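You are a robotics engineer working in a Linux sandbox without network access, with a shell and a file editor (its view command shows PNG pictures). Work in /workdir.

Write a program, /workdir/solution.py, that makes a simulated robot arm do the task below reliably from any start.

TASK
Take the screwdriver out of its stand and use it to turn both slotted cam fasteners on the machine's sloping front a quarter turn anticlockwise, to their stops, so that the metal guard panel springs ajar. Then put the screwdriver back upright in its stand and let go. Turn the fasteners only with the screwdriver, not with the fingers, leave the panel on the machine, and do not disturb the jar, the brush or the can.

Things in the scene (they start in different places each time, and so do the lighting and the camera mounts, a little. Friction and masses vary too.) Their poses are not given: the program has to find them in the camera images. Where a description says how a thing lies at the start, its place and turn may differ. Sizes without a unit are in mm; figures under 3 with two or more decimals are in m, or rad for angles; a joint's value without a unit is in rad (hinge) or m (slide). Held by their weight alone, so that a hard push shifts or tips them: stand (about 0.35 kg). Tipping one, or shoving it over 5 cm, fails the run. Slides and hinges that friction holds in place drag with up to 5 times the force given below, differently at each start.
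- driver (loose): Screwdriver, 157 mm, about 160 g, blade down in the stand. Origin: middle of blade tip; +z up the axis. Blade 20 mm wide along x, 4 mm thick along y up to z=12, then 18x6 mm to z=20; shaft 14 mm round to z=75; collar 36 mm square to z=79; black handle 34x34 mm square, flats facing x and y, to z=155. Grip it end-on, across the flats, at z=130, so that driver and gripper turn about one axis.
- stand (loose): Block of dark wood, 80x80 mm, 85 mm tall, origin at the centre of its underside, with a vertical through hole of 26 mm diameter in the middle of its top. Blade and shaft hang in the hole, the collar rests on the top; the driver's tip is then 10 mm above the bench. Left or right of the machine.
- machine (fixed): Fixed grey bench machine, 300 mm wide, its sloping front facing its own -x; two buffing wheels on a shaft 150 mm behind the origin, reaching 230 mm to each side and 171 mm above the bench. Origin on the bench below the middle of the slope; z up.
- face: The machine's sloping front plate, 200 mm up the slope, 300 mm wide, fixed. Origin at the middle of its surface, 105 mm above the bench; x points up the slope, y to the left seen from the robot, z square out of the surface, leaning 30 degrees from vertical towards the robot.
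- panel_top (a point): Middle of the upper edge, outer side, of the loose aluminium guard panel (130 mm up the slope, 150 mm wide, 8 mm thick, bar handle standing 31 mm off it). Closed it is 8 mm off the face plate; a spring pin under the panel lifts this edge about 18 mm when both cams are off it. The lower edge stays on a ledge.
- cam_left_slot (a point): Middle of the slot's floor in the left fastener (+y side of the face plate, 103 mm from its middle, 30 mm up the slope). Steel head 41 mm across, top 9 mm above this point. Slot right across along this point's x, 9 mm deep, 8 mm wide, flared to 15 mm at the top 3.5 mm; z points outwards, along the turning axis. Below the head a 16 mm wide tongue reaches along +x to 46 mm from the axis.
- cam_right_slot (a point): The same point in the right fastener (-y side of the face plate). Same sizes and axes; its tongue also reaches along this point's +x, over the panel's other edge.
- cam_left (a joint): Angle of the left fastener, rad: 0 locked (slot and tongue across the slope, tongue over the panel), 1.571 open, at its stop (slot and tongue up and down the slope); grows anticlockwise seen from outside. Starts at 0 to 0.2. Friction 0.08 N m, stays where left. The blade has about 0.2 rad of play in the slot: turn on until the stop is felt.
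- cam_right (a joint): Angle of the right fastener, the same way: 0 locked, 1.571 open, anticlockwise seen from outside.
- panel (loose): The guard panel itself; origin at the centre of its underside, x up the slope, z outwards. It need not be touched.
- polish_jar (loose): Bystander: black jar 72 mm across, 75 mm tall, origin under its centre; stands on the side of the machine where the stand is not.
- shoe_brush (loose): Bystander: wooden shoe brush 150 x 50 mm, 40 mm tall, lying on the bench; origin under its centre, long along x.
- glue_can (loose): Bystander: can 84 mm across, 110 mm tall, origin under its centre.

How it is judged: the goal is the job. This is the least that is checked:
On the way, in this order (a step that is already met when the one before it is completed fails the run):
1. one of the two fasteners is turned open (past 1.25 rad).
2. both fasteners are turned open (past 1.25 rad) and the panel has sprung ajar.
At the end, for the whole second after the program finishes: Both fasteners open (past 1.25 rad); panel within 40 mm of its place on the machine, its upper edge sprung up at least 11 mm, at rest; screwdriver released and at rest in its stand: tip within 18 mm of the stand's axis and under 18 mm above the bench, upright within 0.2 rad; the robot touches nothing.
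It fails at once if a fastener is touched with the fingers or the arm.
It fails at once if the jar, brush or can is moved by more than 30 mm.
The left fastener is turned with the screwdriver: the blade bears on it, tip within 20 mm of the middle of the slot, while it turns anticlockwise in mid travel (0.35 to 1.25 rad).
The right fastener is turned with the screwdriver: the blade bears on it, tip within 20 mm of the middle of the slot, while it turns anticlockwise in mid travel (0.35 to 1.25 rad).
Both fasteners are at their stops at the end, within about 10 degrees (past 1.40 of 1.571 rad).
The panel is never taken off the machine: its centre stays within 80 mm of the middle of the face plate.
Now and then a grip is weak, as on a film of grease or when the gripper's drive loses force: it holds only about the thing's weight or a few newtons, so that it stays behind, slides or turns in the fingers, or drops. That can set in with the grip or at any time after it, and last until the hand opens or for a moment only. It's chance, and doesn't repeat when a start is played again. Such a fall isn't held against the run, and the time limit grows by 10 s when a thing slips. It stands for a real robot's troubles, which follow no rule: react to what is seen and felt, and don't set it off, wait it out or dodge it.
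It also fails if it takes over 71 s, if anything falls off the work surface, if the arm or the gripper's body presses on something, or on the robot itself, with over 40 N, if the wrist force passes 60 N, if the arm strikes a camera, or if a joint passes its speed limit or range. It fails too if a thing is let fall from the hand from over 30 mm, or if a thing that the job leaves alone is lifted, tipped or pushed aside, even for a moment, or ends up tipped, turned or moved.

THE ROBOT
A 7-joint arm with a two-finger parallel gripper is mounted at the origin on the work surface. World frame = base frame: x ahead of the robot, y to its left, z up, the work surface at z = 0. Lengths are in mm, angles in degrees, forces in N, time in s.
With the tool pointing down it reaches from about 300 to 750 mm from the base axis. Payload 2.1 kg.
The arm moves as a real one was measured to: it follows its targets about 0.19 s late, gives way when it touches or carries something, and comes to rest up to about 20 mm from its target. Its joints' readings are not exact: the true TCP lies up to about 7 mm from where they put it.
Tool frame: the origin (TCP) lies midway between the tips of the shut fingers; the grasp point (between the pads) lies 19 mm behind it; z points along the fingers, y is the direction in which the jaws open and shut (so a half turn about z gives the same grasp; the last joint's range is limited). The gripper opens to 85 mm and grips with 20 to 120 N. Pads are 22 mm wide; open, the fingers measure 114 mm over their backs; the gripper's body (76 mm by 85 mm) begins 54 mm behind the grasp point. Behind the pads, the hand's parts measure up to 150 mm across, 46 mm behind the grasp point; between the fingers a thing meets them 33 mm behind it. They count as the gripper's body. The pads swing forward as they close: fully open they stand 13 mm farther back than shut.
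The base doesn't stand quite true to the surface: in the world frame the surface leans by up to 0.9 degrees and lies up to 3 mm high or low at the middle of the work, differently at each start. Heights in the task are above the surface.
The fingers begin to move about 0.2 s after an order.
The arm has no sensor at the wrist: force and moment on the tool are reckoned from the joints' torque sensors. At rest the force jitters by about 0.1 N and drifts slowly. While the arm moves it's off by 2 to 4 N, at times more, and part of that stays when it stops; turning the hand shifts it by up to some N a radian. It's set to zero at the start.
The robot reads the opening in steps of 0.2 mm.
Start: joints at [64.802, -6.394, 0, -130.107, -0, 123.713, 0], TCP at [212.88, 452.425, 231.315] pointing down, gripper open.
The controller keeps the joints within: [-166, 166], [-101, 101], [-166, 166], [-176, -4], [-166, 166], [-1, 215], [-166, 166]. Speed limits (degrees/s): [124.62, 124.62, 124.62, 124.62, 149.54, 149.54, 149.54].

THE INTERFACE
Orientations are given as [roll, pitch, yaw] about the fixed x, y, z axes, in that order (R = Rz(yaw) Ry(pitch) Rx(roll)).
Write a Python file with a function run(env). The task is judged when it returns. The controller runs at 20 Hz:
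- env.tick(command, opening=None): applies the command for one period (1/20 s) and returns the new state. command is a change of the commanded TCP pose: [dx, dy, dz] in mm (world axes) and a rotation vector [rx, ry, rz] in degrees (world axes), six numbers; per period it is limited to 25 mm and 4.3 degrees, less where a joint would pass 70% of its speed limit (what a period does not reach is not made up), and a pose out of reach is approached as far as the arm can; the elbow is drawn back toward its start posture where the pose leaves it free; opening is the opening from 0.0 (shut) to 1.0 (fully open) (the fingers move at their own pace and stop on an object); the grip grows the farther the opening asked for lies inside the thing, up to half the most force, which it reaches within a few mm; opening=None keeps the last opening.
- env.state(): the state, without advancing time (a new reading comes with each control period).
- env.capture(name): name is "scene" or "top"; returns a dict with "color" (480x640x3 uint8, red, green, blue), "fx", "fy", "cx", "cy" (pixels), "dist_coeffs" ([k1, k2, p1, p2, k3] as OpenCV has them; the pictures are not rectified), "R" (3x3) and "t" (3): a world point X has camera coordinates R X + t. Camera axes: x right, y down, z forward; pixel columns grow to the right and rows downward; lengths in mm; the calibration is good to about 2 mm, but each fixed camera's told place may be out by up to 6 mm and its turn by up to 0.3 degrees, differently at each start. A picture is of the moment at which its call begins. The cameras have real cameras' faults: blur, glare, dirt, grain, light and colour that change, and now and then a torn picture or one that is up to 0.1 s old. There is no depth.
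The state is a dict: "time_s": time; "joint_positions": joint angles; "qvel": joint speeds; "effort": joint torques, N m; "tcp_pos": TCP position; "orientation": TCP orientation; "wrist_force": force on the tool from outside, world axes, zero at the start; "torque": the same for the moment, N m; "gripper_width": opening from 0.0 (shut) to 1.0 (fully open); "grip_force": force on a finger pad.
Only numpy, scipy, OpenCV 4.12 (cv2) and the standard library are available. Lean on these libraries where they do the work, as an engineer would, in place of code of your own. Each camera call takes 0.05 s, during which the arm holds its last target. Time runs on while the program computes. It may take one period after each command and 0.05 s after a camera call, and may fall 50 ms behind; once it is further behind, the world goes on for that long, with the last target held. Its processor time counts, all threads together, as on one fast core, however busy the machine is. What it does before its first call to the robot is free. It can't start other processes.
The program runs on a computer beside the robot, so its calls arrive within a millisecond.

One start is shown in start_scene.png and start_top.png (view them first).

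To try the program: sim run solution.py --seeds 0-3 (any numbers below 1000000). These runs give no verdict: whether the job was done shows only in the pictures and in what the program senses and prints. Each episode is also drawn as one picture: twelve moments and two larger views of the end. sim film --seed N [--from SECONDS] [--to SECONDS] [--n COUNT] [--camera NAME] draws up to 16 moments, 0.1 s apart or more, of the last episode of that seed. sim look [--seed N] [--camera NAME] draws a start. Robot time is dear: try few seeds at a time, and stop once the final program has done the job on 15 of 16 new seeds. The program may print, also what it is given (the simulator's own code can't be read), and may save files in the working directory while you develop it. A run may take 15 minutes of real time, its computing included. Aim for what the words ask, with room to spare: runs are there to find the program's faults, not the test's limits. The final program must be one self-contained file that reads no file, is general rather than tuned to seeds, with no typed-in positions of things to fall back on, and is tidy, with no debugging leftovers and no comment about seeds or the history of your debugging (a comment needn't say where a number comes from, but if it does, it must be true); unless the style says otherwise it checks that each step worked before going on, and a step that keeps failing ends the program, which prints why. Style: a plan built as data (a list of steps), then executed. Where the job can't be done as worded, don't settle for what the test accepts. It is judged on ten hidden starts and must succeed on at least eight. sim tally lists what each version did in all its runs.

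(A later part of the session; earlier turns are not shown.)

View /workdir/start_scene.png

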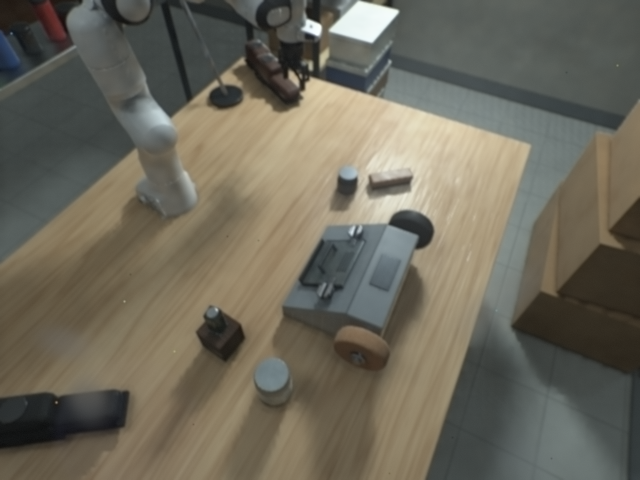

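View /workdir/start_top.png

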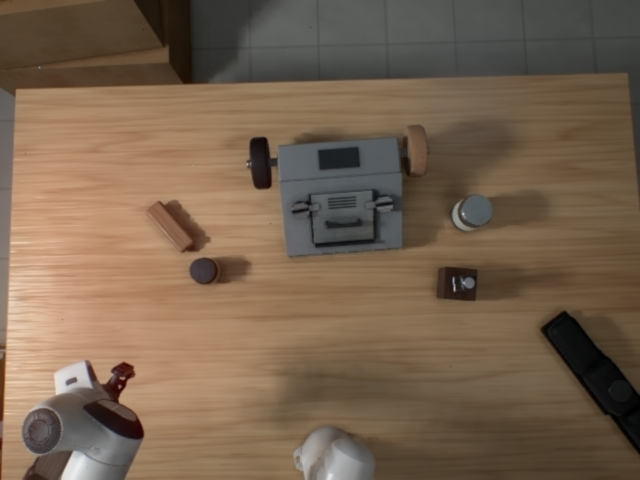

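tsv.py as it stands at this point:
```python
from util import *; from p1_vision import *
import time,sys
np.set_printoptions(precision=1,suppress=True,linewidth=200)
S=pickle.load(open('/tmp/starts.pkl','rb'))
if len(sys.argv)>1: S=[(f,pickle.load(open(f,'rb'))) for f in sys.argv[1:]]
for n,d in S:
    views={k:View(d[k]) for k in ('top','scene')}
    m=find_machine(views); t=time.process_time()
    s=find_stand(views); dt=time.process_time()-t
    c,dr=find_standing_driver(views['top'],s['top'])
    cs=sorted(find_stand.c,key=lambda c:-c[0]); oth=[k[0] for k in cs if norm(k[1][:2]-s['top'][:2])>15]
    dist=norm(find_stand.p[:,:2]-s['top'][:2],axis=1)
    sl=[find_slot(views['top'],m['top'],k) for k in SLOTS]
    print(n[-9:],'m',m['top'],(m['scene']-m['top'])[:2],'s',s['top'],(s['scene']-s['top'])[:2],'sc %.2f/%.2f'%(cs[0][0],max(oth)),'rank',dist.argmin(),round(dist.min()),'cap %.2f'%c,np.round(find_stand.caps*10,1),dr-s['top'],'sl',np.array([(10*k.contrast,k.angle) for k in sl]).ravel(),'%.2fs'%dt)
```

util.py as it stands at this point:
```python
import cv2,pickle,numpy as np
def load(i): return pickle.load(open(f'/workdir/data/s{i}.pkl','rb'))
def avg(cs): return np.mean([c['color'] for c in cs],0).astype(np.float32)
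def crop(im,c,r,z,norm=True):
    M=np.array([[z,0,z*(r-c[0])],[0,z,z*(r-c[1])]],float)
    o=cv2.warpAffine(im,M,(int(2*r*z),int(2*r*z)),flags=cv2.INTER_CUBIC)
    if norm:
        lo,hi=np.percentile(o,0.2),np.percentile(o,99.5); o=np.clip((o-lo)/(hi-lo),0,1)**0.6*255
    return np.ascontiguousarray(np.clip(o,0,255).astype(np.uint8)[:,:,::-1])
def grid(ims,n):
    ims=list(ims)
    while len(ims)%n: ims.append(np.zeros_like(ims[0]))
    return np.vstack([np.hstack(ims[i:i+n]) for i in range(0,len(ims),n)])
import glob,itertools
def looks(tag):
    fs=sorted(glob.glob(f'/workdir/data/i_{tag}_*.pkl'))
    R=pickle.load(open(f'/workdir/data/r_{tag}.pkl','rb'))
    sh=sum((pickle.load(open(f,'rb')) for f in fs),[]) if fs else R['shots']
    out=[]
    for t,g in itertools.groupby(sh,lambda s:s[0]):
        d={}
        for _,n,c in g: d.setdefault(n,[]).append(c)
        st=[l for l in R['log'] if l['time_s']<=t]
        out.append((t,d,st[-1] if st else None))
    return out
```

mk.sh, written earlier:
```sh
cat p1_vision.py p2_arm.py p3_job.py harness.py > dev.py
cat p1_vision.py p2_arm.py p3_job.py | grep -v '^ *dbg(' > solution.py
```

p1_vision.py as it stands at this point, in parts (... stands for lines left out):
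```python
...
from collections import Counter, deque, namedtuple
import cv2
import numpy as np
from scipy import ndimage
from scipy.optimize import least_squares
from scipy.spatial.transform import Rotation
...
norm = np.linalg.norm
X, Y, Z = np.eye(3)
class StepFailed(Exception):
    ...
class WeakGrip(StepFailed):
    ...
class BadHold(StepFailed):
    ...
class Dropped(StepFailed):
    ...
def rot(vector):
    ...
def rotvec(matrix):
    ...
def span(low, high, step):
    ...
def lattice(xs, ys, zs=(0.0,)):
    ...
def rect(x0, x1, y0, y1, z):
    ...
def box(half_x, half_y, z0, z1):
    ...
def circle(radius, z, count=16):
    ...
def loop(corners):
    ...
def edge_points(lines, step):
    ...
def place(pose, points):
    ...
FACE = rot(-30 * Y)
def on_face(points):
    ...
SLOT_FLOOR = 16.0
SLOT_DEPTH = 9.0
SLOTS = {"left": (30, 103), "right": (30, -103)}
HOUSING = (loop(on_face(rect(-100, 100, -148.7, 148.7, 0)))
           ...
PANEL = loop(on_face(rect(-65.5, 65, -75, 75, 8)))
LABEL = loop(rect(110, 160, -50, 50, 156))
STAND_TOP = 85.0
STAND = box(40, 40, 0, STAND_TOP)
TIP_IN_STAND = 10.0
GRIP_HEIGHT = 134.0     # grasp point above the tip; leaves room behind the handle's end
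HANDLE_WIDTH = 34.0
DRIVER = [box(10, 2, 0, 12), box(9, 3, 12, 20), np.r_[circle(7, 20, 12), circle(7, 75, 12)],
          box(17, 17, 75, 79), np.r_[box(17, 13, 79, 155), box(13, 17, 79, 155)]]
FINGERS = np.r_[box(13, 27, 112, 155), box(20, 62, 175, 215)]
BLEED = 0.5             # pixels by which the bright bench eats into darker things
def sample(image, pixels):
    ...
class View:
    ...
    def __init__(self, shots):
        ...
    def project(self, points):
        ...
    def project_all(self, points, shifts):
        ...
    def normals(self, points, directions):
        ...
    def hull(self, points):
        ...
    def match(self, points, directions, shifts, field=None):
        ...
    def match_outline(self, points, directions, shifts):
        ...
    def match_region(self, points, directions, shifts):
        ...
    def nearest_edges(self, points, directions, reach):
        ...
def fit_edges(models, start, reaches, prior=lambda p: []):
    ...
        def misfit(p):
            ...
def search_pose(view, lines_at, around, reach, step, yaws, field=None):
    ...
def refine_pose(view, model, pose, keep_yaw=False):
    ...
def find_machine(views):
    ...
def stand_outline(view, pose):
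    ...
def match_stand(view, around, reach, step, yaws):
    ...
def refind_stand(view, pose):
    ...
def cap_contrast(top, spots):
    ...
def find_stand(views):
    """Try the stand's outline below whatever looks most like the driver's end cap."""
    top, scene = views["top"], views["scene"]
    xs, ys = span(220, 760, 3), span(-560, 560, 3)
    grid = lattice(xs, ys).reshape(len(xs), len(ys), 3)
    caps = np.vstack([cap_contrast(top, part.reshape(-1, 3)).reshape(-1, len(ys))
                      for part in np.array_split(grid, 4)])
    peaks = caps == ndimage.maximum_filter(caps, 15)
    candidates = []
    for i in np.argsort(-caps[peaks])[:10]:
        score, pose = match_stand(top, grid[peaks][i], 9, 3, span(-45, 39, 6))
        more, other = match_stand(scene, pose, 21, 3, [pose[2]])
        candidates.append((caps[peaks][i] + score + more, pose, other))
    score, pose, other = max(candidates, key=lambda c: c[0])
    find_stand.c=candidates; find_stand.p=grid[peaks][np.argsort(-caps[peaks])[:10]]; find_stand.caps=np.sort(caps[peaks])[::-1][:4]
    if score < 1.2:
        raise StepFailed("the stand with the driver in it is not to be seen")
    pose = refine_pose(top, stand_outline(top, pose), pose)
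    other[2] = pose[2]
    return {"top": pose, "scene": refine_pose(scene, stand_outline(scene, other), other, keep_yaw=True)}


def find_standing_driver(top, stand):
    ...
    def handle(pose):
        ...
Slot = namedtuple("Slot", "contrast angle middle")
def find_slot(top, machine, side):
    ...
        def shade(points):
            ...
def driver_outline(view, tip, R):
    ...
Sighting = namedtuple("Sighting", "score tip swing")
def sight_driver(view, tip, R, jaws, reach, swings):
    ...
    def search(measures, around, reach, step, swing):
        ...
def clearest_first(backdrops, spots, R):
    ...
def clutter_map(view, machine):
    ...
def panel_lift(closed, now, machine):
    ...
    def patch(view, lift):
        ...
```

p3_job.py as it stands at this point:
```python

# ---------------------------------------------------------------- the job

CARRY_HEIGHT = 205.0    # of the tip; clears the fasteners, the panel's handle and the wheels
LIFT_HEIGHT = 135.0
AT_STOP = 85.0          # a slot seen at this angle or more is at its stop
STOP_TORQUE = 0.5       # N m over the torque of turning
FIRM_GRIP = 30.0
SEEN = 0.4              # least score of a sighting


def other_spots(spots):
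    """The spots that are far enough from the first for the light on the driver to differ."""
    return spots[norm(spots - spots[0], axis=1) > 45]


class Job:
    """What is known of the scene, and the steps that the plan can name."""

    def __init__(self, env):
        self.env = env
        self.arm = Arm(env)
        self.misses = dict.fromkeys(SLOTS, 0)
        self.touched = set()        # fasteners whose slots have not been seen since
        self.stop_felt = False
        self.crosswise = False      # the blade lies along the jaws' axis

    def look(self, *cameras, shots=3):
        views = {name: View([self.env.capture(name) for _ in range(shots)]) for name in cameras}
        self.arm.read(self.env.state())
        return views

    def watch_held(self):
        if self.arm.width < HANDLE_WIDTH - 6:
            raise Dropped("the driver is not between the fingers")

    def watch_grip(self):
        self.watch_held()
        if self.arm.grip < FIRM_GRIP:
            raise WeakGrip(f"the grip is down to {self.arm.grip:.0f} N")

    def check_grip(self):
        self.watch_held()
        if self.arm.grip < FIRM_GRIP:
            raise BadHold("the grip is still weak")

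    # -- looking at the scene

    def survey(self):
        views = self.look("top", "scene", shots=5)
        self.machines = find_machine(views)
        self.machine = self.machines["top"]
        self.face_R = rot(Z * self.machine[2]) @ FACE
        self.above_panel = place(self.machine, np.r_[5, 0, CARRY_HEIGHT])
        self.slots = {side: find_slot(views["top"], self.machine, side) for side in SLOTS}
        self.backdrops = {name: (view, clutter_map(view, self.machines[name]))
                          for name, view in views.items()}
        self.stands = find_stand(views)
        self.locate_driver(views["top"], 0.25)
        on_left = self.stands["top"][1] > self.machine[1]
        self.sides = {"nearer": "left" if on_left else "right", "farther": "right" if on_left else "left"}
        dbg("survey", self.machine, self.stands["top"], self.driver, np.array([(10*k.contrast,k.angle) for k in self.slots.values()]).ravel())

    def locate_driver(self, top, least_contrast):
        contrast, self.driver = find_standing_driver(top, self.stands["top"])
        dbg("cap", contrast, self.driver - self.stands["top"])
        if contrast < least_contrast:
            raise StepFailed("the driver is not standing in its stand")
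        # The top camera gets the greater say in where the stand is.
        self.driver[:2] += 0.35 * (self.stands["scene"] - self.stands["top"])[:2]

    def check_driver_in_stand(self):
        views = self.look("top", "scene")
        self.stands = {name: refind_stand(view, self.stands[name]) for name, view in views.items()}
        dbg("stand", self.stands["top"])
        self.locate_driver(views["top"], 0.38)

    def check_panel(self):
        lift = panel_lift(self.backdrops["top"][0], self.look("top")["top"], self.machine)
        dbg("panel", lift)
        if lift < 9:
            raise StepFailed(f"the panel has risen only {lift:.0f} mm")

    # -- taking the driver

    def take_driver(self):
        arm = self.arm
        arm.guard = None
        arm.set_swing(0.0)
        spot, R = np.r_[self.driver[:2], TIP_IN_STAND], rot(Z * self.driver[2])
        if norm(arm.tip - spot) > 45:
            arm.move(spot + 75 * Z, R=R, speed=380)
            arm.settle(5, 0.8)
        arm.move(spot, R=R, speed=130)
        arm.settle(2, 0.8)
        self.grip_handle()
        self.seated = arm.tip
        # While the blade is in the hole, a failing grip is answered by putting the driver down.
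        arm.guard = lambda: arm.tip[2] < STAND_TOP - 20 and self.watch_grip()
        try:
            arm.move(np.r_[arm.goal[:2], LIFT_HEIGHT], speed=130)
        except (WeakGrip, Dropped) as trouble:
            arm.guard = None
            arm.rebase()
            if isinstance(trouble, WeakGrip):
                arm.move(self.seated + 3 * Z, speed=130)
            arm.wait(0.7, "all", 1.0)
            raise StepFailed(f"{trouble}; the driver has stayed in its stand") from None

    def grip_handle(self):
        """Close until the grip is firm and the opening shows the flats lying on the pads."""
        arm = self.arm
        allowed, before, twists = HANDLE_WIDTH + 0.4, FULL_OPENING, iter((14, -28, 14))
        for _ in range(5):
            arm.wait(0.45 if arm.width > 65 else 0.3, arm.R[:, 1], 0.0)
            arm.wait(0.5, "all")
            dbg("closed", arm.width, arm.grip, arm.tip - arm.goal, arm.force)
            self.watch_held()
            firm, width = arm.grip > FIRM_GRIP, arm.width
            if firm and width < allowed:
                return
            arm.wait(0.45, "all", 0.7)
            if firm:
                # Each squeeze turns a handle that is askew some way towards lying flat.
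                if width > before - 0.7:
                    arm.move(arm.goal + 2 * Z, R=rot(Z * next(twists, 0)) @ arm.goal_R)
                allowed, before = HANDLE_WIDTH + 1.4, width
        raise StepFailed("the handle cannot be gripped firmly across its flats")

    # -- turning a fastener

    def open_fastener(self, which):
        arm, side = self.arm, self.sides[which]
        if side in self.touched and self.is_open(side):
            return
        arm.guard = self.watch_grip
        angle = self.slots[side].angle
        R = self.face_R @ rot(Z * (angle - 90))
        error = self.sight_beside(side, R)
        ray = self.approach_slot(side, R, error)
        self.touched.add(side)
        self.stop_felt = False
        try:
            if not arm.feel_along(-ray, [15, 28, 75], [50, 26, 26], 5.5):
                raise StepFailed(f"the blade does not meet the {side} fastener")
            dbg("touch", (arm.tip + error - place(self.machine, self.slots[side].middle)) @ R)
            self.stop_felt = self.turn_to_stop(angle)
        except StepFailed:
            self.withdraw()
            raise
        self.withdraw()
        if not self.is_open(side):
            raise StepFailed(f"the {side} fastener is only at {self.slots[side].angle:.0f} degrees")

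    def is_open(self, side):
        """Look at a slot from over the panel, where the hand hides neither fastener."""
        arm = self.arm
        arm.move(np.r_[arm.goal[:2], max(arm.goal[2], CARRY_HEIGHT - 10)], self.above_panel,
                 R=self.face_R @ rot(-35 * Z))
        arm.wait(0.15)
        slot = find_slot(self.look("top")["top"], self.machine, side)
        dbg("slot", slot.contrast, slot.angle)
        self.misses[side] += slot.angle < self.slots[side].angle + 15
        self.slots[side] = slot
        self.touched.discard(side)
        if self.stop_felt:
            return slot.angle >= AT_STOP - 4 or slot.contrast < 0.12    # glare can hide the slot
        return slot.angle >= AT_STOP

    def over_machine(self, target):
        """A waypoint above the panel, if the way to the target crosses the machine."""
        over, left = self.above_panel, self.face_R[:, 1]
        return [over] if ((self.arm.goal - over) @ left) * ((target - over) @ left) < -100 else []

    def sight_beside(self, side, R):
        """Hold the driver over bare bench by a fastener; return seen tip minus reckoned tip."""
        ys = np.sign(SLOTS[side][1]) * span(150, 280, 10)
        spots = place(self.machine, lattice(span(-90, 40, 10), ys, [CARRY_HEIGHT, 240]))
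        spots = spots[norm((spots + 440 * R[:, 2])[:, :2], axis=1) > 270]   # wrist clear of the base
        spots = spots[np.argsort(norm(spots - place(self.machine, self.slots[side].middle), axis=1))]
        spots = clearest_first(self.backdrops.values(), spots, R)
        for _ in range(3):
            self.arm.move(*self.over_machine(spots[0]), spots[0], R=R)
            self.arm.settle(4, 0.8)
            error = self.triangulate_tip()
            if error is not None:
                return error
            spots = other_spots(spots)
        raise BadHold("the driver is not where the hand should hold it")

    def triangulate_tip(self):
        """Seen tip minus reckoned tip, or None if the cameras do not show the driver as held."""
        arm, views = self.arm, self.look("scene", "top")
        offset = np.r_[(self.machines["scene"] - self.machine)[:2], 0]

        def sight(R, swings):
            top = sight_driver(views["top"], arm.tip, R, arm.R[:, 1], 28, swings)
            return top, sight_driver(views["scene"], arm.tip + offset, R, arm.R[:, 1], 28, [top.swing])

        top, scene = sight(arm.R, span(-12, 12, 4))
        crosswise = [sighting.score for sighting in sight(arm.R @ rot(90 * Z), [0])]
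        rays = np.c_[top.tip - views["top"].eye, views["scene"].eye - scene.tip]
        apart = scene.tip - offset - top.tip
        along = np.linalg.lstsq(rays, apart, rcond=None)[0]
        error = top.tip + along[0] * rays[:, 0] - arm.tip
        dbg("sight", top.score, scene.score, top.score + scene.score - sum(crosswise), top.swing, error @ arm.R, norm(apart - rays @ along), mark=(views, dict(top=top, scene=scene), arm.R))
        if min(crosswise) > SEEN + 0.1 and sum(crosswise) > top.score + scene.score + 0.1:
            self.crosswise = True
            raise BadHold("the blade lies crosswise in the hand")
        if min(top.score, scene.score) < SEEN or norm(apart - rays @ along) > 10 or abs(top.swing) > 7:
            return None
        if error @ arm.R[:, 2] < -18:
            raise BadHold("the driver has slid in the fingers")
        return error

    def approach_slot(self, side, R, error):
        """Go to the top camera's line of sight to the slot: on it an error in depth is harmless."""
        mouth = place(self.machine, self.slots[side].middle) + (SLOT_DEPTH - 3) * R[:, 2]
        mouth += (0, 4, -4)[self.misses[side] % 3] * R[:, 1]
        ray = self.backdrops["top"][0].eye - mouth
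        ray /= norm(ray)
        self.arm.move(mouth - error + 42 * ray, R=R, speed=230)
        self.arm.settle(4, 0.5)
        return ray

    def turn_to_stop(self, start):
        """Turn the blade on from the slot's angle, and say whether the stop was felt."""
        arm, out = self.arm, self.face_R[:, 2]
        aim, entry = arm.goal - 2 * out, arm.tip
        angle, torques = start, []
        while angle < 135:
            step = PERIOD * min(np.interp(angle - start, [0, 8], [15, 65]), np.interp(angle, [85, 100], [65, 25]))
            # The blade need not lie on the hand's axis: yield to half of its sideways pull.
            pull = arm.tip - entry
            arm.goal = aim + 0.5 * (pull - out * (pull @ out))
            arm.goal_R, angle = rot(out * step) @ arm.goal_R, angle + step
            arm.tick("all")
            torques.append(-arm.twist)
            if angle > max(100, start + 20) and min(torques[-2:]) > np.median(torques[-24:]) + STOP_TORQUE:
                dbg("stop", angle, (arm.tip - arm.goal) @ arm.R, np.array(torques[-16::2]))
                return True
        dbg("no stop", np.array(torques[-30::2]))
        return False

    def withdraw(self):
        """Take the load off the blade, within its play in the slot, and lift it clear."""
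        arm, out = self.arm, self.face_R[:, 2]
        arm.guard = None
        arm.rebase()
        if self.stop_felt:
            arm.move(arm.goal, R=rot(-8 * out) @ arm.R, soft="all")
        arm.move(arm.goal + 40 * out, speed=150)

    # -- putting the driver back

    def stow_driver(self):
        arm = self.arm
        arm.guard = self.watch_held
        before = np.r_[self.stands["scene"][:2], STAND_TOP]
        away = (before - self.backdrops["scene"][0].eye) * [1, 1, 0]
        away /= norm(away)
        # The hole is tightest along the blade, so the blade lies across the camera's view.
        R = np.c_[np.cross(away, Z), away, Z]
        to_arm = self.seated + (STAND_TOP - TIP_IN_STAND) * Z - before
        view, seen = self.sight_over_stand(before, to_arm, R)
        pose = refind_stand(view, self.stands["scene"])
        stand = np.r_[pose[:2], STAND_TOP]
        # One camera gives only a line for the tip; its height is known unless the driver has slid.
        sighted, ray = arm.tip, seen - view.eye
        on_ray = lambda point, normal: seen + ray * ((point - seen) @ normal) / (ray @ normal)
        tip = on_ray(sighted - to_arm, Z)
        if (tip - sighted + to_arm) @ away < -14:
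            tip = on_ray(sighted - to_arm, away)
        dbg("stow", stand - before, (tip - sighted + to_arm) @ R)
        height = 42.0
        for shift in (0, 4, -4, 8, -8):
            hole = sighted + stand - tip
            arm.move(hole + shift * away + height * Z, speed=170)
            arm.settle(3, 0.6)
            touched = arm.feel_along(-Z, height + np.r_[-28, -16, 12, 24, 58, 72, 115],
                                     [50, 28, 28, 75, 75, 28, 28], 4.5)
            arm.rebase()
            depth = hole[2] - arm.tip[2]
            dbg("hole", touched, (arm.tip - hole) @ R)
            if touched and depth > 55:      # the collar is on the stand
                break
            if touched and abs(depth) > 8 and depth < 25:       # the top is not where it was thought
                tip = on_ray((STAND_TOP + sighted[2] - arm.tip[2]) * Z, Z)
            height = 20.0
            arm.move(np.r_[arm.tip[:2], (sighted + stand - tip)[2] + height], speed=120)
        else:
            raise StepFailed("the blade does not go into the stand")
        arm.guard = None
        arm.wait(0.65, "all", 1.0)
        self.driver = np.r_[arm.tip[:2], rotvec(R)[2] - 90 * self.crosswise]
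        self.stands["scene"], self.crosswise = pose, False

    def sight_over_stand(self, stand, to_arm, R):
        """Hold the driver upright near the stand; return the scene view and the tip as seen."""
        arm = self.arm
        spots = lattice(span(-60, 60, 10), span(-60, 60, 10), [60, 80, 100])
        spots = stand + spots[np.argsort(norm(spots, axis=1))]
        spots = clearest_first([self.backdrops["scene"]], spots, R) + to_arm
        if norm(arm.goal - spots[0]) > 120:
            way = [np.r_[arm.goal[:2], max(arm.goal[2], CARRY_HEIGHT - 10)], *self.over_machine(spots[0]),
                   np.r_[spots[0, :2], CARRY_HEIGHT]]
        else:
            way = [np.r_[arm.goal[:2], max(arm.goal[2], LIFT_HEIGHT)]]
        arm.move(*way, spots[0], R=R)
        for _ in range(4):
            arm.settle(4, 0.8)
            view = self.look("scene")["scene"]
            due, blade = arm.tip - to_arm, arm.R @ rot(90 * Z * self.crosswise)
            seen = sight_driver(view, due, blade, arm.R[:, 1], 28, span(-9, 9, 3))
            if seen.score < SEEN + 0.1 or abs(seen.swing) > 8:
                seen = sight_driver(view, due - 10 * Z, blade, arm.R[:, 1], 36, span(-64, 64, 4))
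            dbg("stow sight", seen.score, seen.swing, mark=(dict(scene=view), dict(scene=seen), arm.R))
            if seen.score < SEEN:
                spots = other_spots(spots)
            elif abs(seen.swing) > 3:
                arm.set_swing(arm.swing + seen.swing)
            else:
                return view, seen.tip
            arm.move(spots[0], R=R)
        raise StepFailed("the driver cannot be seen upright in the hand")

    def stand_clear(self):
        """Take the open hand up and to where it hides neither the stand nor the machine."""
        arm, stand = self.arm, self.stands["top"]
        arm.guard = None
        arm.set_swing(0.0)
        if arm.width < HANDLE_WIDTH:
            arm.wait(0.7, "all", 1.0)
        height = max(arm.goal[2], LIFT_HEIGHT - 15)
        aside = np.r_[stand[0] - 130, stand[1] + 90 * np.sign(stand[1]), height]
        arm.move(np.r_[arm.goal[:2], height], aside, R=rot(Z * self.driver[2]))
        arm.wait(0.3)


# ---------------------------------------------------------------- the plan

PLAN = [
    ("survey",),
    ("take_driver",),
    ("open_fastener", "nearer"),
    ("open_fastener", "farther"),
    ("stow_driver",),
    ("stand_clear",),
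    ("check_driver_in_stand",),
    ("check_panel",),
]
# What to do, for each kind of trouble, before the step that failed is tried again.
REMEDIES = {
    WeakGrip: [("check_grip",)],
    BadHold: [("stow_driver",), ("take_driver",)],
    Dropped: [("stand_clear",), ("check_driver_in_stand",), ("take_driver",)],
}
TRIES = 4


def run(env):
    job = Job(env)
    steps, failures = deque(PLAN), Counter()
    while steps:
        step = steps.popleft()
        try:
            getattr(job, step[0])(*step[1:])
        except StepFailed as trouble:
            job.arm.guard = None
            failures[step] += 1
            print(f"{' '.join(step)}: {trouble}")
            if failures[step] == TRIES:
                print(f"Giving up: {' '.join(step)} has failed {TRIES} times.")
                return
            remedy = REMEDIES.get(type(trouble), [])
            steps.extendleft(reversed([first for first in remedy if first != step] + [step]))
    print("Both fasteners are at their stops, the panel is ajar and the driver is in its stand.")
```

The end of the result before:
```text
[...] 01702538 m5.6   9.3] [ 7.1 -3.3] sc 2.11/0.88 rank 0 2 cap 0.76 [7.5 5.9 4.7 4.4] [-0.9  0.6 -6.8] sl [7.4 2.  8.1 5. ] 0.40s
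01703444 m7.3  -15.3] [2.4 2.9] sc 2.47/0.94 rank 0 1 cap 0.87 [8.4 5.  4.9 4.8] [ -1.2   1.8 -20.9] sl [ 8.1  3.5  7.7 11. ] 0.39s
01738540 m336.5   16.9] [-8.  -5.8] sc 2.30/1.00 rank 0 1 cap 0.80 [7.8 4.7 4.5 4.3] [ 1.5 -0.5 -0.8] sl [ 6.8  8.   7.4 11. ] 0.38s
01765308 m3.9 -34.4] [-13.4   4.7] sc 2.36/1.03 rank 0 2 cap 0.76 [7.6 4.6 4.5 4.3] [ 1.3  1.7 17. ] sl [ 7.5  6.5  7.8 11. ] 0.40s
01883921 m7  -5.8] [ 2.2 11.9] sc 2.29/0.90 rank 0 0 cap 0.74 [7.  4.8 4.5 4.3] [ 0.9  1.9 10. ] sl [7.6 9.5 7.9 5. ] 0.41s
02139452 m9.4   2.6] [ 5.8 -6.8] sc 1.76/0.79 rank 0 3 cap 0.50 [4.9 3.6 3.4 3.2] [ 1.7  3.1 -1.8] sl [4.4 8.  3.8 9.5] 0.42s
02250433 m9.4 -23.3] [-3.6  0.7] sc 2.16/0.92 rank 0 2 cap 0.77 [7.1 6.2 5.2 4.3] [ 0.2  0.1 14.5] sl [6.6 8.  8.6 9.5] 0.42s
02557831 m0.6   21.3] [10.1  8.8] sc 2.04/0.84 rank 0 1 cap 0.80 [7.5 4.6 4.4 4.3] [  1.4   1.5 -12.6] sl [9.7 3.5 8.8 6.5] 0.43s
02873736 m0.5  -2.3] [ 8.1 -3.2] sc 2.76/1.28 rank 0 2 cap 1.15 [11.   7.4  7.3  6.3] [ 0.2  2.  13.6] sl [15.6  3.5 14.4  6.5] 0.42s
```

```bash
cd /workdir; sed -i 's/np.argsort(-caps\[peaks\])\[:10\]/np.argsort(-caps[peaks])[:6]/g' p1_vision.py; sed -i '/print(/d; /for n in (.top.,.scene.):$/{x;s/^/x/;/xx/{x;d};x}' cap.py; cat cap.py; rm -f data/cap_*.pkl; sim run cap.py --seeds 40-59 | tail -5; python3 tsv.py data/cap_*.pkl
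```

```text
import numpy as np, pickle, time, os
def run(env):
    d={'state':env.state()}
    for n in ('top','scene'):
        d[n]=[env.capture(n) for _ in range(5)]
    k=len(os.listdir('/workdir/data'))
    tag='%08d'%(abs(d['top'][0]['t'][0])*1e5)
    pickle.dump(d,open(f'/workdir/data/cap_{tag}.pkl','wb'))
seed 58: ran (1.8 s)
  peaks (forces smoothed over 0.04 s; joint_speed as a share of its limit): {'wrist_N': 0.04, 'joint_speed': 0.0}
seed 59: ran (1.8 s)
  peaks (forces smoothed over 0.04 s; joint_speed as a share of its limit): {'wrist_N': 0.05, 'joint_speed': 0.0}
20 run
02901.pkl m [618.5  53.7   4.4] [ 3.9 -1.6] s [ 448.9 -385.5  -27.4] [-2.2 -1.5] sc 2.33/0.87 rank 0 3 cap 0.84 [7.9 4.1 4.1 4.1] [  0.    0.8 -10. ] sl [6.6 3.5 6.7 2. ] 0.36s
81700.pkl m [645.9 -69.3  -6.3] [-4.  -9.8] s [397.9 303.1  13.2] [ -5.7 -10.7] sc 2.13/0.85 rank 0 6 cap 0.78 [7.7 6.  6.  4.8] [-3.7  4.8 -6.4] sl [ 9.5  2.  10.1  6.5] 0.40s
74392.pkl m [602.7  12.   -6.3] [ 8.3 -4.3] s [407.3 257.9   2.1] [ 4.3 -4.2] sc 2.36/0.95 rank 0 2 cap 0.81 [8.1 5.1 4.5 4.5] [ 1.6  1.2 -7.2] sl [7.5 0.5 8.8 3.5] 0.39s
22792.pkl m [541.8 -60.9   8. ] [0.2 4.5] s [ 403.8 -327.7   17.9] [-1.2  3.6] sc 2.28/1.22 rank 0 2 cap 0.76 [7.5 5.7 5.3 4.9] [ 0.4  1.  -0.9] sl [9.7 9.5 9.8 0.5] 0.39s
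08743.pkl m [549.8  37.6   7.7] [7.5 2.3] s [441.7 361.9  20. ] [8.  0.1] sc 2.28/1.07 rank 0 1 cap 0.87 [8.4 4.9 4.5 4.2] [  0.1   0.9 -15.1] sl [6.6 9.5 6.2 2. ] 0.39s
13969.pkl m [517.  -51.6   1.7] [2.2 0.7] s [469.8 262.3   3. ] [1.2 5. ] sc 2.32/1.06 rank 0 2 cap 0.75 [7.  5.  4.4 4.4] [ 0.3  1.  -7. ] sl [ 7.4 11.   6.9  5. ] 0.39s
82664.pkl m [616.7 -25.4  10.8] [4.7 1.5] s [434.3 264.   -9.1] [0.9 7.5] sc 2.88/1.21 rank 0 2 cap 1.27 [12.1  7.1  6.9  6.6] [0.5 2.  0.8] sl [15.5  3.5 15.   8. ] 0.40s
09457.pkl m [549.9 -43.4   5.2] [1.2 6.5] s [ 426.1 -335.     5.2] [-1.   7.4] sc 2.32/0.96 rank 0 3 cap 0.80 [7.7 4.6 4.4 4.3] [ 0.4  2.  13.2] sl [7.5 8.  7.1 9.5] 0.40s
34721.pkl m [628.9 -98.6   3. ] [ 4.3 -0.2] s [415.8 295.2   2.2] [ 2.  -2.1] sc 2.53/1.09 rank 0 1 cap 0.99 [9.6 7.7 6.7 6.7] [ 0.   0.8 -4.5] sl [11.9  8.  12.9  2. ] 0.38s
32887.pkl m [571.7  23.2 -11.4] [1.8 5.3] s [399.7 249.2  -8. ] [0.7 8.4] sc 2.48/0.91 rank 0 1 cap 0.93 [9.3 5.6 5.3 5.1] [  0.5   0.1 -16.4] sl [10.1  2.  10.   6.5] 0.40s
46826.pkl m [495.4  56.   10.1] [ 2.7 14.4] s [ 466.3 -287.3   -7.2] [ 1. 13.] sc 2.29/1.01 rank 0 3 cap 0.80 [7.8 4.9 4.8 4.7] [ 1.5  0.9 14. ] sl [ 7.9  9.5  8.2 11. ] 0.39s
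25674.pkl m [644.7 -18.    7.4] [-12.6   7.6] s [ 433.1 -348.1   11.3] [-13.1   5.6] sc 2.23/0.97 rank 0 2 cap 0.77 [7.5 5.6 4.6 4.4] [  0.2  -1.6 -24.3] sl [10.4  2.  10.3  0.5] 0.37s
35339.pkl m [620.   76.9  -6.8] [ 1.2 -4.6] s [ 387.4 -296.6  -13.5] [-3.4 -4.2] sc 2.33/0.85 rank 0 1 cap 0.79 [7.5 4.6 4.6 4.5] [ 1.3 -1.2 -8.7] sl [9.1 8.  8.5 0.5] 0.36s
35245.pkl m [534.3 -57.   11. ] [2.8 0. ] s [486.2 342.2  -9.7] [ 1.2 -1.6] sc 2.34/1.09 rank 0 2 cap 0.79 [7.8 5.1 4.9 4.4] [-1.   1.5 -3.8] sl [7.5 3.5 7.  8. ] 0.37s
16902.pkl m [557.6 -12.1 -10. ] [ 6.8 12.4] s [415.7 311.1 -22.1] [ 2.9 19. ] sc 2.31/0.94 rank 0 2 cap 0.72 [7.1 5.2 4.7 4.4] [  0.8   1.7 -12.3] sl [7.6 2.  8.4 8. ] 0.36s
71663.pkl m [642.1 -12.1  -2.6] [-8.6  1.8] s [ 456.2 -281.7   15.1] [-9.4  1.9] sc 2.14/0.97 rank 0 1 cap 0.74 [7.2 5.1 4.7 4.3] [ 0.3  1.2 -3.1] sl [ 6.   5.   6.5 11. ] 0.39s
60770.pkl m [603.3   9.7   2.1] [1. 4.] s [432.2 344.    6.8] [-4.7  7.6] sc 2.41/1.13 rank 0 1 cap 0.86 [8.4 5.2 5.  4.9] [  1.1  -1.2 -12.9] sl [10.7  8.   9.6  9.5] 0.39s
34723.pkl m [594.8 -46.5   4.2] [0.3 0.2] s [444.7 301.6  22.2] [-0.3  2.1] sc 2.27/1.11 rank 0 1 cap 0.80 [7.8 5.9 5.6 5.3] [ 1.  -0.6 -2.1] sl [10.4 -2.5  9.9 -2.5] 0.39s
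66116.pkl m [611.9  12.6  -4.1] [-2.1 -6.2] s [ 473.5 -312.1    2. ] [-2.5 -8.1] sc 2.25/0.96 rank 0 2 cap 0.95 [9.4 6.3 6.  5.6] [-0.1 -0.5 15.7] sl [13.2  9.5 13.8 11. ] 0.39s
84008.pkl m [658.3  75.3  -9.2] [ -3.9 -13.2] s [ 436.1 -311.3   21.4] [ -2.9 -10.3] sc 2.80/1.29 rank 0 0 cap 1.18 [11.6  6.4  6.3  6.1] [  0.4   1.1 -10.7] sl [16.8 11.  16.6  8. ] 0.38s
```

```bash
cd /workdir; cat > tv.py <<'E'
from util import *; from p1_vision import *
import sys
ims=[]
for t in sys.argv[1:]:
    d=pickle.load(open(glob.glob(f'data/cap_*{t}.pkl')[0],'rb'))
    views={k:View(d[k]) for k in ('top','scene')}
    m=find_machine(views); s=find_stand(views); v=views['top']; c,dr=find_standing_driver(v,s['top'])
    for cen,r,pts in ((place(m['top'],np.r_[40,0,105.]),90,place(m['top'],edge_points(HOUSING+PANEL+LABEL,15)[0])),(place(s['top'],np.r_[0,0,85.]),36,np.r_[place(s['top'],STAND),place(dr,rect(-17,17,-17,17,165))])):
        c=v.project(cen); z=240/r; im=crop(v.rgb,c,r,z)[:480,:480]; im=cv2.resize(im,(480,480))
        for p in v.project(pts): cv2.circle(im,tuple(np.int32((p-c+r)*z)),2,(0,255,0),-1)
        ims.append(im)
cv2.imwrite('z.png',grid(ims,4))
E
python3 tv.py 34723 81700 25674 46826
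```

View /workdir/z.png

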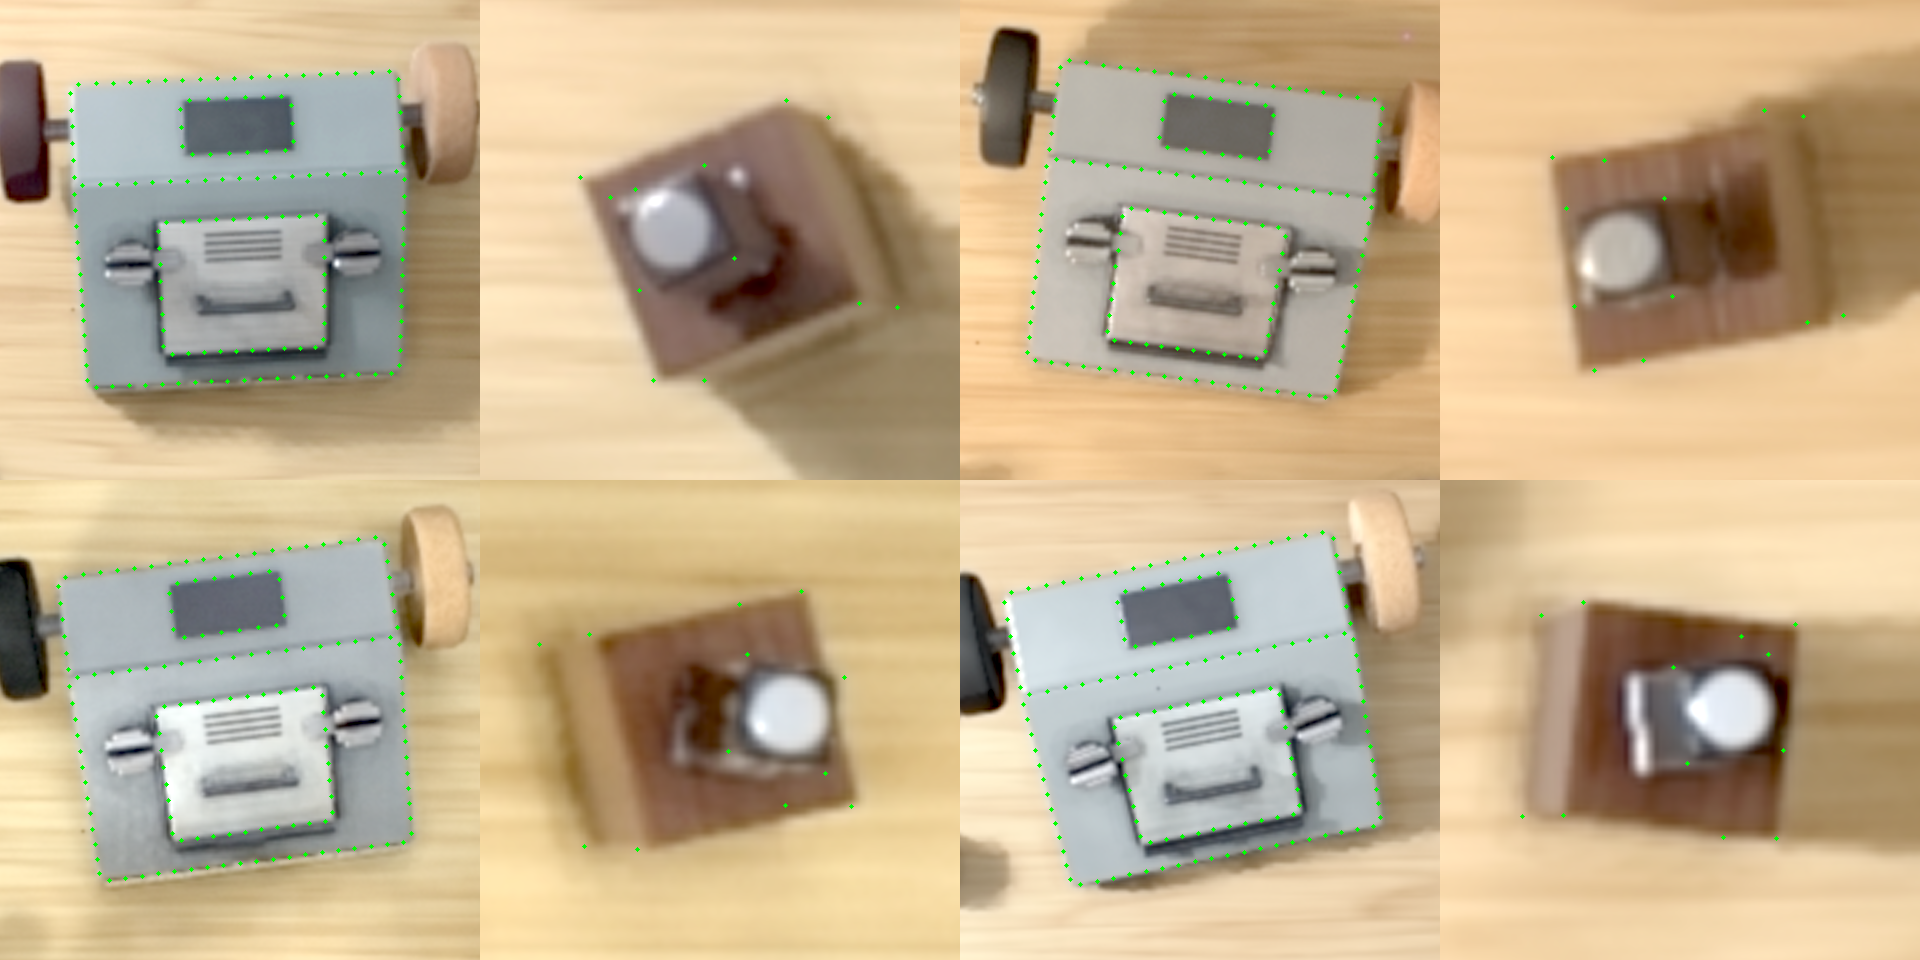

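```bash
cd /workdir; sed -i '/find_stand\.c=/d' p1_vision.py; sed -i 's/find_stand(views, self.machine)/find_stand(views)/' p3_job.py; sh mk.sh; ls -lt --time-style=full-iso data/cap_* | awk '{print $7,$9}' | sort | nl -v40; python3 - <<'E'
import pickle,glob,numpy as np,itertools
for f in sorted(glob.glob('/workdir/data/r_*.pkl')):
    L=pickle.load(open(f,'rb'))['log']
    if not L: continue
    w=[(l['gripper_width']*85<40 and l['grip_force']<30) for l in L]
    out=[];i=0
    for k,g in itertools.groupby(w):
        n=len(list(g))
        if k and n>3: out.append((round(L[i]['time_s'],1),n,[round(l['grip_force'],1) for l in L[i:i+n:max(1,n//5)]]))
        i+=n
    print(f[-12:-4],round(L[-1]['time_s']),out)
E
sim tally
```

```text
    40	06:12:58.911236892 data/cap_00222792.pkl
    41	06:12:59.991236843 data/cap_02834723.pkl
    42	06:13:00.151236836 data/cap_00308743.pkl
    43	06:13:00.311236829 data/cap_02216902.pkl
    44	06:13:08.351236468 data/cap_02035245.pkl
    45	06:13:08.891236443 data/cap_00834721.pkl
    46	06:13:09.063236436 data/cap_01125674.pkl
    47	06:13:11.023236348 data/cap_02984008.pkl
    48	06:13:18.195236026 data/cap_00002901.pkl
    49	06:13:18.795235999 data/cap_00582664.pkl
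    50	06:13:19.295235976 data/cap_02660770.pkl
    51	06:13:21.707235868 data/cap_00081700.pkl
    52	06:13:27.511235607 data/cap_00932887.pkl
    53	06:13:28.219235575 data/cap_00313969.pkl
    54	06:13:28.831235548 data/cap_01046826.pkl
    55	06:13:30.951235453 data/cap_00174392.pkl
    56	06:13:36.663235196 data/cap_00809457.pkl
    57	06:13:37.267235169 data/cap_02966116.pkl
    58	06:13:38.587235110 data/cap_01235339.pkl
    59	06:13:40.151235040 data/cap_02571663.pkl
00038152 52 []
00213272 41 []
00269026 53 [(17.5, 8, [25.0, 5.2, 3.3, 3.0, 3.0, 3.0, 3.0, 0.0])]
version 1, cap.py: 12 runs, on seeds 0-11; peak wrist force 0 N, highest fall 0 mm, largest shift of a thing to be left alone 0 mm
version 2, e1.py: 2 runs, on seeds 2-3; peak wrist force 5 N, highest fall 0 mm, largest shift of a thing to be left alone 0 mm
version 3, e2.py: 4 runs, on seeds 3-6; peak wrist force 13 N, highest fall 0 mm, largest shift of a thing to be left alone 0 mm
version 4, dev.py: 3 runs, on seeds 3-5; peak wrist force 17 N, highest fall 0 mm, largest shift of a thing to be left alone 0 mm
version 5, dev.py: 7 runs, on seeds 0-2,6-9; peak wrist force 21 N, highest fall 0 mm, largest shift of a thing to be left alone 0 mm
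version 6, dev.py: 4 runs, on seeds 9-12; peak wrist force 21 N, highest fall 0 mm, largest shift of a thing to be left alone 0 mm
version 7, dev.py: 6 runs, on seeds 12-17; peak wrist force 20 N, highest fall 0 mm, largest shift of a thing to be left alone 0 mm
version 8, e3.py: 2 runs, on seeds 10,14; peak wrist force 6 N, highest fall 0 mm, largest shift of a thing to be left alone 0 mm
version 9, dev.py: 4 runs, on seeds 20-23; peak wrist force 15 N, highest fall 0 mm, largest shift of a thing to be left alone 0 mm
version 10, cap.py: 20 runs, on seeds 40-59; peak wrist force 0 N, highest fall 0 mm, largest shift of a thing to be left alone 0 mm
The program as it stands hasn't run.
Traceback (most recent call last):
  File "<stdin>", line 3, in <module>
_pickle.UnpicklingError: pickle data was truncated
```

```bash
cd /workdir; cat > grips.py <<'E'
import pickle,glob,numpy as np,itertools
for f in sorted(glob.glob('/workdir/data/r_*.pkl')):
    try: L=pickle.load(open(f,'rb'))['log']
    except Exception: continue
    if not L: continue
    w=[(l['gripper_width']*85<40 and l['grip_force']<30) for l in L]
    out=[];i=0
    for k,g in itertools.groupby(w):
        n=len(list(g))
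        if k and n>3: out.append((round(L[i]['time_s'],1),n,[round(l['grip_force'],1) for l in L[i:i+n:max(1,n//5)]]))
        i+=n
    print(f[-12:-4],round(L[-1]['time_s']),out)
E
python3 grips.py; du -sh data; df -h . | tail -1
```

```text
00038152 52 []
00213272 41 []
00269026 53 [(17.5, 8, [25.0, 5.2, 3.3, 3.0, 3.0, 3.0, 3.0, 0.0])]
00600986 43 []
00913293 41 []
01257073 43 []
01272902 40 []
01288443 33 []
01344875 42 []
01702538 64 [(23.0, 8, [17.1, 11.8, 11.1, 11.0, 11.0, 11.0, 11.0, 0.0])]
01703444 40 []
01738540 42 []
01765308 39 []
01883921 33 []
02139452 46 []
02250433 39 []
02557831 44 [(6.6, 7, [25.5, 24.3, 24.2, 24.1, 24.1, 24.1, 0.0])]
02873736 39 []
1.5G	data
/dev/vda        252G  4.2G   77G   6% /
```

```bash
cd /workdir; python3 - <<'E'
import pickle,glob,numpy as np
for f in sorted(glob.glob('/workdir/data/r_*.pkl')):
    try: L=pickle.load(open(f,'rb'))['log']
    except Exception: continue
    g=np.array([l['grip_force'] for l in L]); w=np.array([l['gripper_width']*85 for l in L])
    op=0;ops=[]
    for l in L:
        if l['op'] is not None: op=l['op']
        ops.append(op)
    ev=[i for i in range(1,len(L)) if g[i-1]>=50 and g[i]<50 and max(ops[max(0,i-8):i+1])==0]
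    for i in ev: print(f[-12:-4],round(L[i]['time_s'],1),np.round(g[i-2:i+16]),np.round(w[i-2:i+16:4],1))
E
```

```text
00269026 17.5 [57. 62. 25.  5.  3.  3.  3.  3.  3.  0.  0.  0.  0.  0.  0.  0.  0.  0.] [34.6 33.9 33.9 59.1 59.6]
01288443 5.8 [69. 52. 47. 46. 46. 46. 46. 46.  0.  0.  0.  0.  0.  0.  0.  0.  0.  0.] [33.2 33.4 39.2 68.2 84.9]
01702538 10.1 [59. 64. 32. 14. 64. 64. 64. 64. 64. 64. 65. 65. 65. 65. 65. 65. 65. 65.] [34.3 33.2 33.2 33.2 33.2]
01702538 23.0 [63. 63. 17. 12. 11. 11. 11. 11. 11.  0.  0.  0.  0.  0.  0.  0.  0.  0.] [33.2 33.6 33.6 59.1 59.6]
01702538 26.4 [60. 60. 37. 34. 34. 34. 34. 34. 34. 34. 34. 34. 34. 34. 34. 34. 34. 34.] [33.2 33.4 33.4 33.4 33.4]
02557831 6.5 [60. 61. 35. 25. 24. 24. 24. 24. 24.  0.  0.  0.  0.  0.  0.  0.  0.  0.] [33.2 33.6 33.6 59.1 59.6]
```

```bash
cd /workdir; python3 - <<'E'
s=open('p3_job.py').read()
old=s[s.index("            arm.guard = None\n            arm.rebase()\n            if isinstance(trouble, WeakGrip):"):s.index("    def grip_handle")]
new='''            arm.guard = None
            arm.rebase()
            arm.wait(0.4)
            if arm.width > HANDLE_WIDTH - 6:
                arm.feel_along(-Z, [0, arm.tip[2] - self.seated[2]], [60, 40], 8)
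                arm.rebase()
            arm.wait(0.9, "all", 1.0)
            raise StepFailed(f"{trouble}; the driver has stayed in its stand") from None

'''
s=s.replace(old,new)
open('p3_job.py','w').write(s)
E
sh mk.sh
cat > fault.py <<'E'

# fault injection (development only)
_tick=_Env.tick
def _ftick(s,c,o=None):
    d=s.__dict__; last=d.get('last')
    if o is not None: d['want']=o
    if last is not None:
        if d.get('phase',0)==0 and d.get('want')==0 and TRIGGER(last,d):
            d['phase']=1; d['z0']=last['tcp_pos'][2]; d['hold']=last['gripper_width']+EXTRA/85; print('FAULT on',s.t)
        if d.get('phase')==1:
            if d['want']>0 or END(last,d): d['phase']=2; o=d['want']; print('FAULT off',s.t)
            elif MODE!='fake':
                o=d['hold']
    st=_tick(s,c,o); d['last']=st
    if d.get('phase')==1:
        if int(s.t*20)%10==0: print('   f',round(s.t,1),round(st['grip_force'],1),round(st['gripper_width']*85,1))
        if MODE=='fake': st=dict(st,grip_force=4.0)
        if MODE=='grease': st=dict(st,grip_force=60.0)
    return st
_Env.tick=_ftick
E
(cat dev.py fault.py; cat <<'E'
MODE='grease'; EXTRA=2.0
def TRIGGER(st,d):
    if st['grip_force']>50: d.setdefault('tg',st['time_s'])
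    return st['time_s']>d.get('tg',99)+0.25
END=lambda st,d: st['tcp_pos'][2]>d['z0']+38
E
) > fA.py
(cat dev.py fault.py; cat <<'E'
MODE='fake'; EXTRA=0
def TRIGGER(st,d):
    if st['time_s']>10 and abs(st['qvel'][6])>0.8*(57 if max(map(abs,st['joint_positions']))>7 else 1) and np.linalg.norm(np.array(st['tcp_pos'])-d.get('p',0))<1.5: d['n']=d.get('n',0)+1
    d['p']=np.array(st['tcp_pos'])
    return d.get('n',0)>10
END=lambda st,d: False
E
) > fB.py
sim run fA.py --seeds 23; sim run fB.py --seeds 54
```

```text
seed 23: ran (45.4 s, 0.6 s of it while the program computed)
  peaks (forces smoothed over 0.04 s; joint_speed as a share of its limit): {'wrist_N': 19.08, 'joint_speed': 0.58}
  printed:
      0.0 cap 0.88 [-0.8  0.7  3. ]
      0.0 survey [590.  -18.9  -9. ] [406.1 344.   -6.6] [404.3 345.6  -3.5] [7.9 3.5 7.1 6.5]
    FAULT on 5.1917
      5.2 closed 34.09 60.0 [-1.4  2.   0.8] [-3.  -3.7  2.7]
       f 5.5 0.0 36.2
    FAULT off 5.9417
    take_driver: the grip is down to 0 N; the driver has stayed in its stand
      9.8 closed 33.16 59.77 [1.3 4.1 1.5] [-2.6 -4.  -1.7]
     13.4 sight 0.79 0.8 0.36 0.0 [ 6.2 -5.5  1.9] 3.36
     17.4 touch [-0.9  1.   2.7]
     19.8 stop 117.87 [ 1.9 -4.7 12.5] [0.5 0.5 0.7 0.6 0.6 0.6 0.9 1.2]
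     22.2 slot 0.91 89.0
     23.9 sight 0.79 0.83 0.38 0.0 [ 4.1 -5.5 -1.9] 3.11
     28.0 touch [1.1 1.3 0.1]
     30.5 stop 120.26 [ 6.5 -4.1 13.9] [0.9 0.7 0.4 0.4 0.5 0.5 1.  1.3]
     32.9 slot 0.71 89.0
     36.2 stow sight 0.78 0.0
     36.2 stow [ 0.5 -1.1  0. ] [ 4. 11.  0.]
     41.2 hole True [  0.6   0.4 -75.5]
     43.5 stand [405.9 344.1  -6.6]
     43.5 cap 0.91 [ 2.1 -4.3 -0.5]
     43.5 panel 17.0
    Both fasteners are at their stops, the panel is ajar and the driver is in its stand.
    rec 00628527
seed 23 drawn, picture: /workdir/pics/film_65_23.png
1 run
seed 54: ran (62.61 s, 0.76 s of it while the program computed)
  peaks (forces smoothed over 0.04 s; joint_speed as a share of its limit): {'wrist_N': 17.0, 'joint_speed': 0.58}
  printed:
      0.0 cap 0.75 [ 0.3  1.  -7. ]
      0.0 survey [517.  -51.6   1.7] [469.8 262.3   3. ] [470.5 265.1  -4. ] [ 7.4 11.   6.9  5. ]
      5.5 closed 35.25 57.69 [-1.8  4.7  0.6] [-2.5  4.   1. ]
      6.8 closed 35.02 57.9 [-1.2  4.4  1.2] [-2.3  3.7 -1.2]
      9.9 sight 0.66 0.8 0.32 0.0 [ 7.6 -2.7  5.2] 0.03
     13.9 touch [-0.9  1.3  1.7]
    FAULT on 14.9333
       f 15.0 57.7 35.0
       f 15.5 57.9 35.0
    open_fastener nearer: the grip is down to 4 N
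    check_grip: the grip is still weak
       f 16.0 57.9 35.0
       f 16.5 57.9 35.0
       f 17.0 57.9 35.0
       f 17.5 57.9 35.0
       f 18.0 57.9 35.0
     18.2 stow sight 0.78 0.5
     18.2 stow [ 0.4 -1.   0. ] [ 5.2 10.5  0. ]
       f 18.5 57.9 35.0
       f 19.0 57.9 35.0
       f 19.5 57.9 35.0
       f 20.0 57.9 35.0
       f 20.5 57.9 35.0
       f 21.0 57.9 35.0
       f 21.5 58.0 35.0
       f 22.0 57.9 35.0
       f 22.5 58.0 35.0
       f 23.0 58.6 35.0
     23.1 hole True [  1.4  -0.7 -75.5]
    FAULT off 23.1333
     25.3 closed 34.79 58.16 [0.3 0.2 0.9] [-0.9  2.   2.7]
     26.5 closed 34.79 58.15 [0.3 0.7 0.9] [-1.3  2.   2.8]
     29.8 slot 0.79 60.5
     31.9 sight 0.58 0.83 0.29 6.0 [-3.  -3.1  3.2] 1.42
     35.6 touch [-1.1 -1.1 -0.1]
     37.4 stop 121.02 [ 7.1 -5.4 13.2] [1.3 1.3 1.5 1.6 1.7 1.3 1.9 2.1]
     39.8 slot 0.95 87.5
     41.8 sight 0.79 0.83 0.22 0.0 [4.5 4.9 6.1] 0.2
     45.7 touch [1.3 5.4 7.3]
     48.1 stop 117.18 [10.1 -5.2 10.8] [1.5 1.4 1.3 1.5 1.3 1.3 1.8 2.1]
     50.4 slot 0.87 92.0
     53.4 stow sight 0.79 1.0
     53.4 stow [0. 0. 0.] [ 1.  -0.3  0. ]
     58.4 hole True [  2.1   0.1 -74.9]
     60.8 stand [470.1 262.6   3. ]
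     60.8 cap 0.75 [ 3.7 -3.  26.4]
     60.8 panel 16.0
    Both fasteners are at their stops, the panel is ajar and the driver is in its stand.
    rec 00313969
seed 54 drawn, picture: /workdir/pics/film_66_54.png
1 run
```

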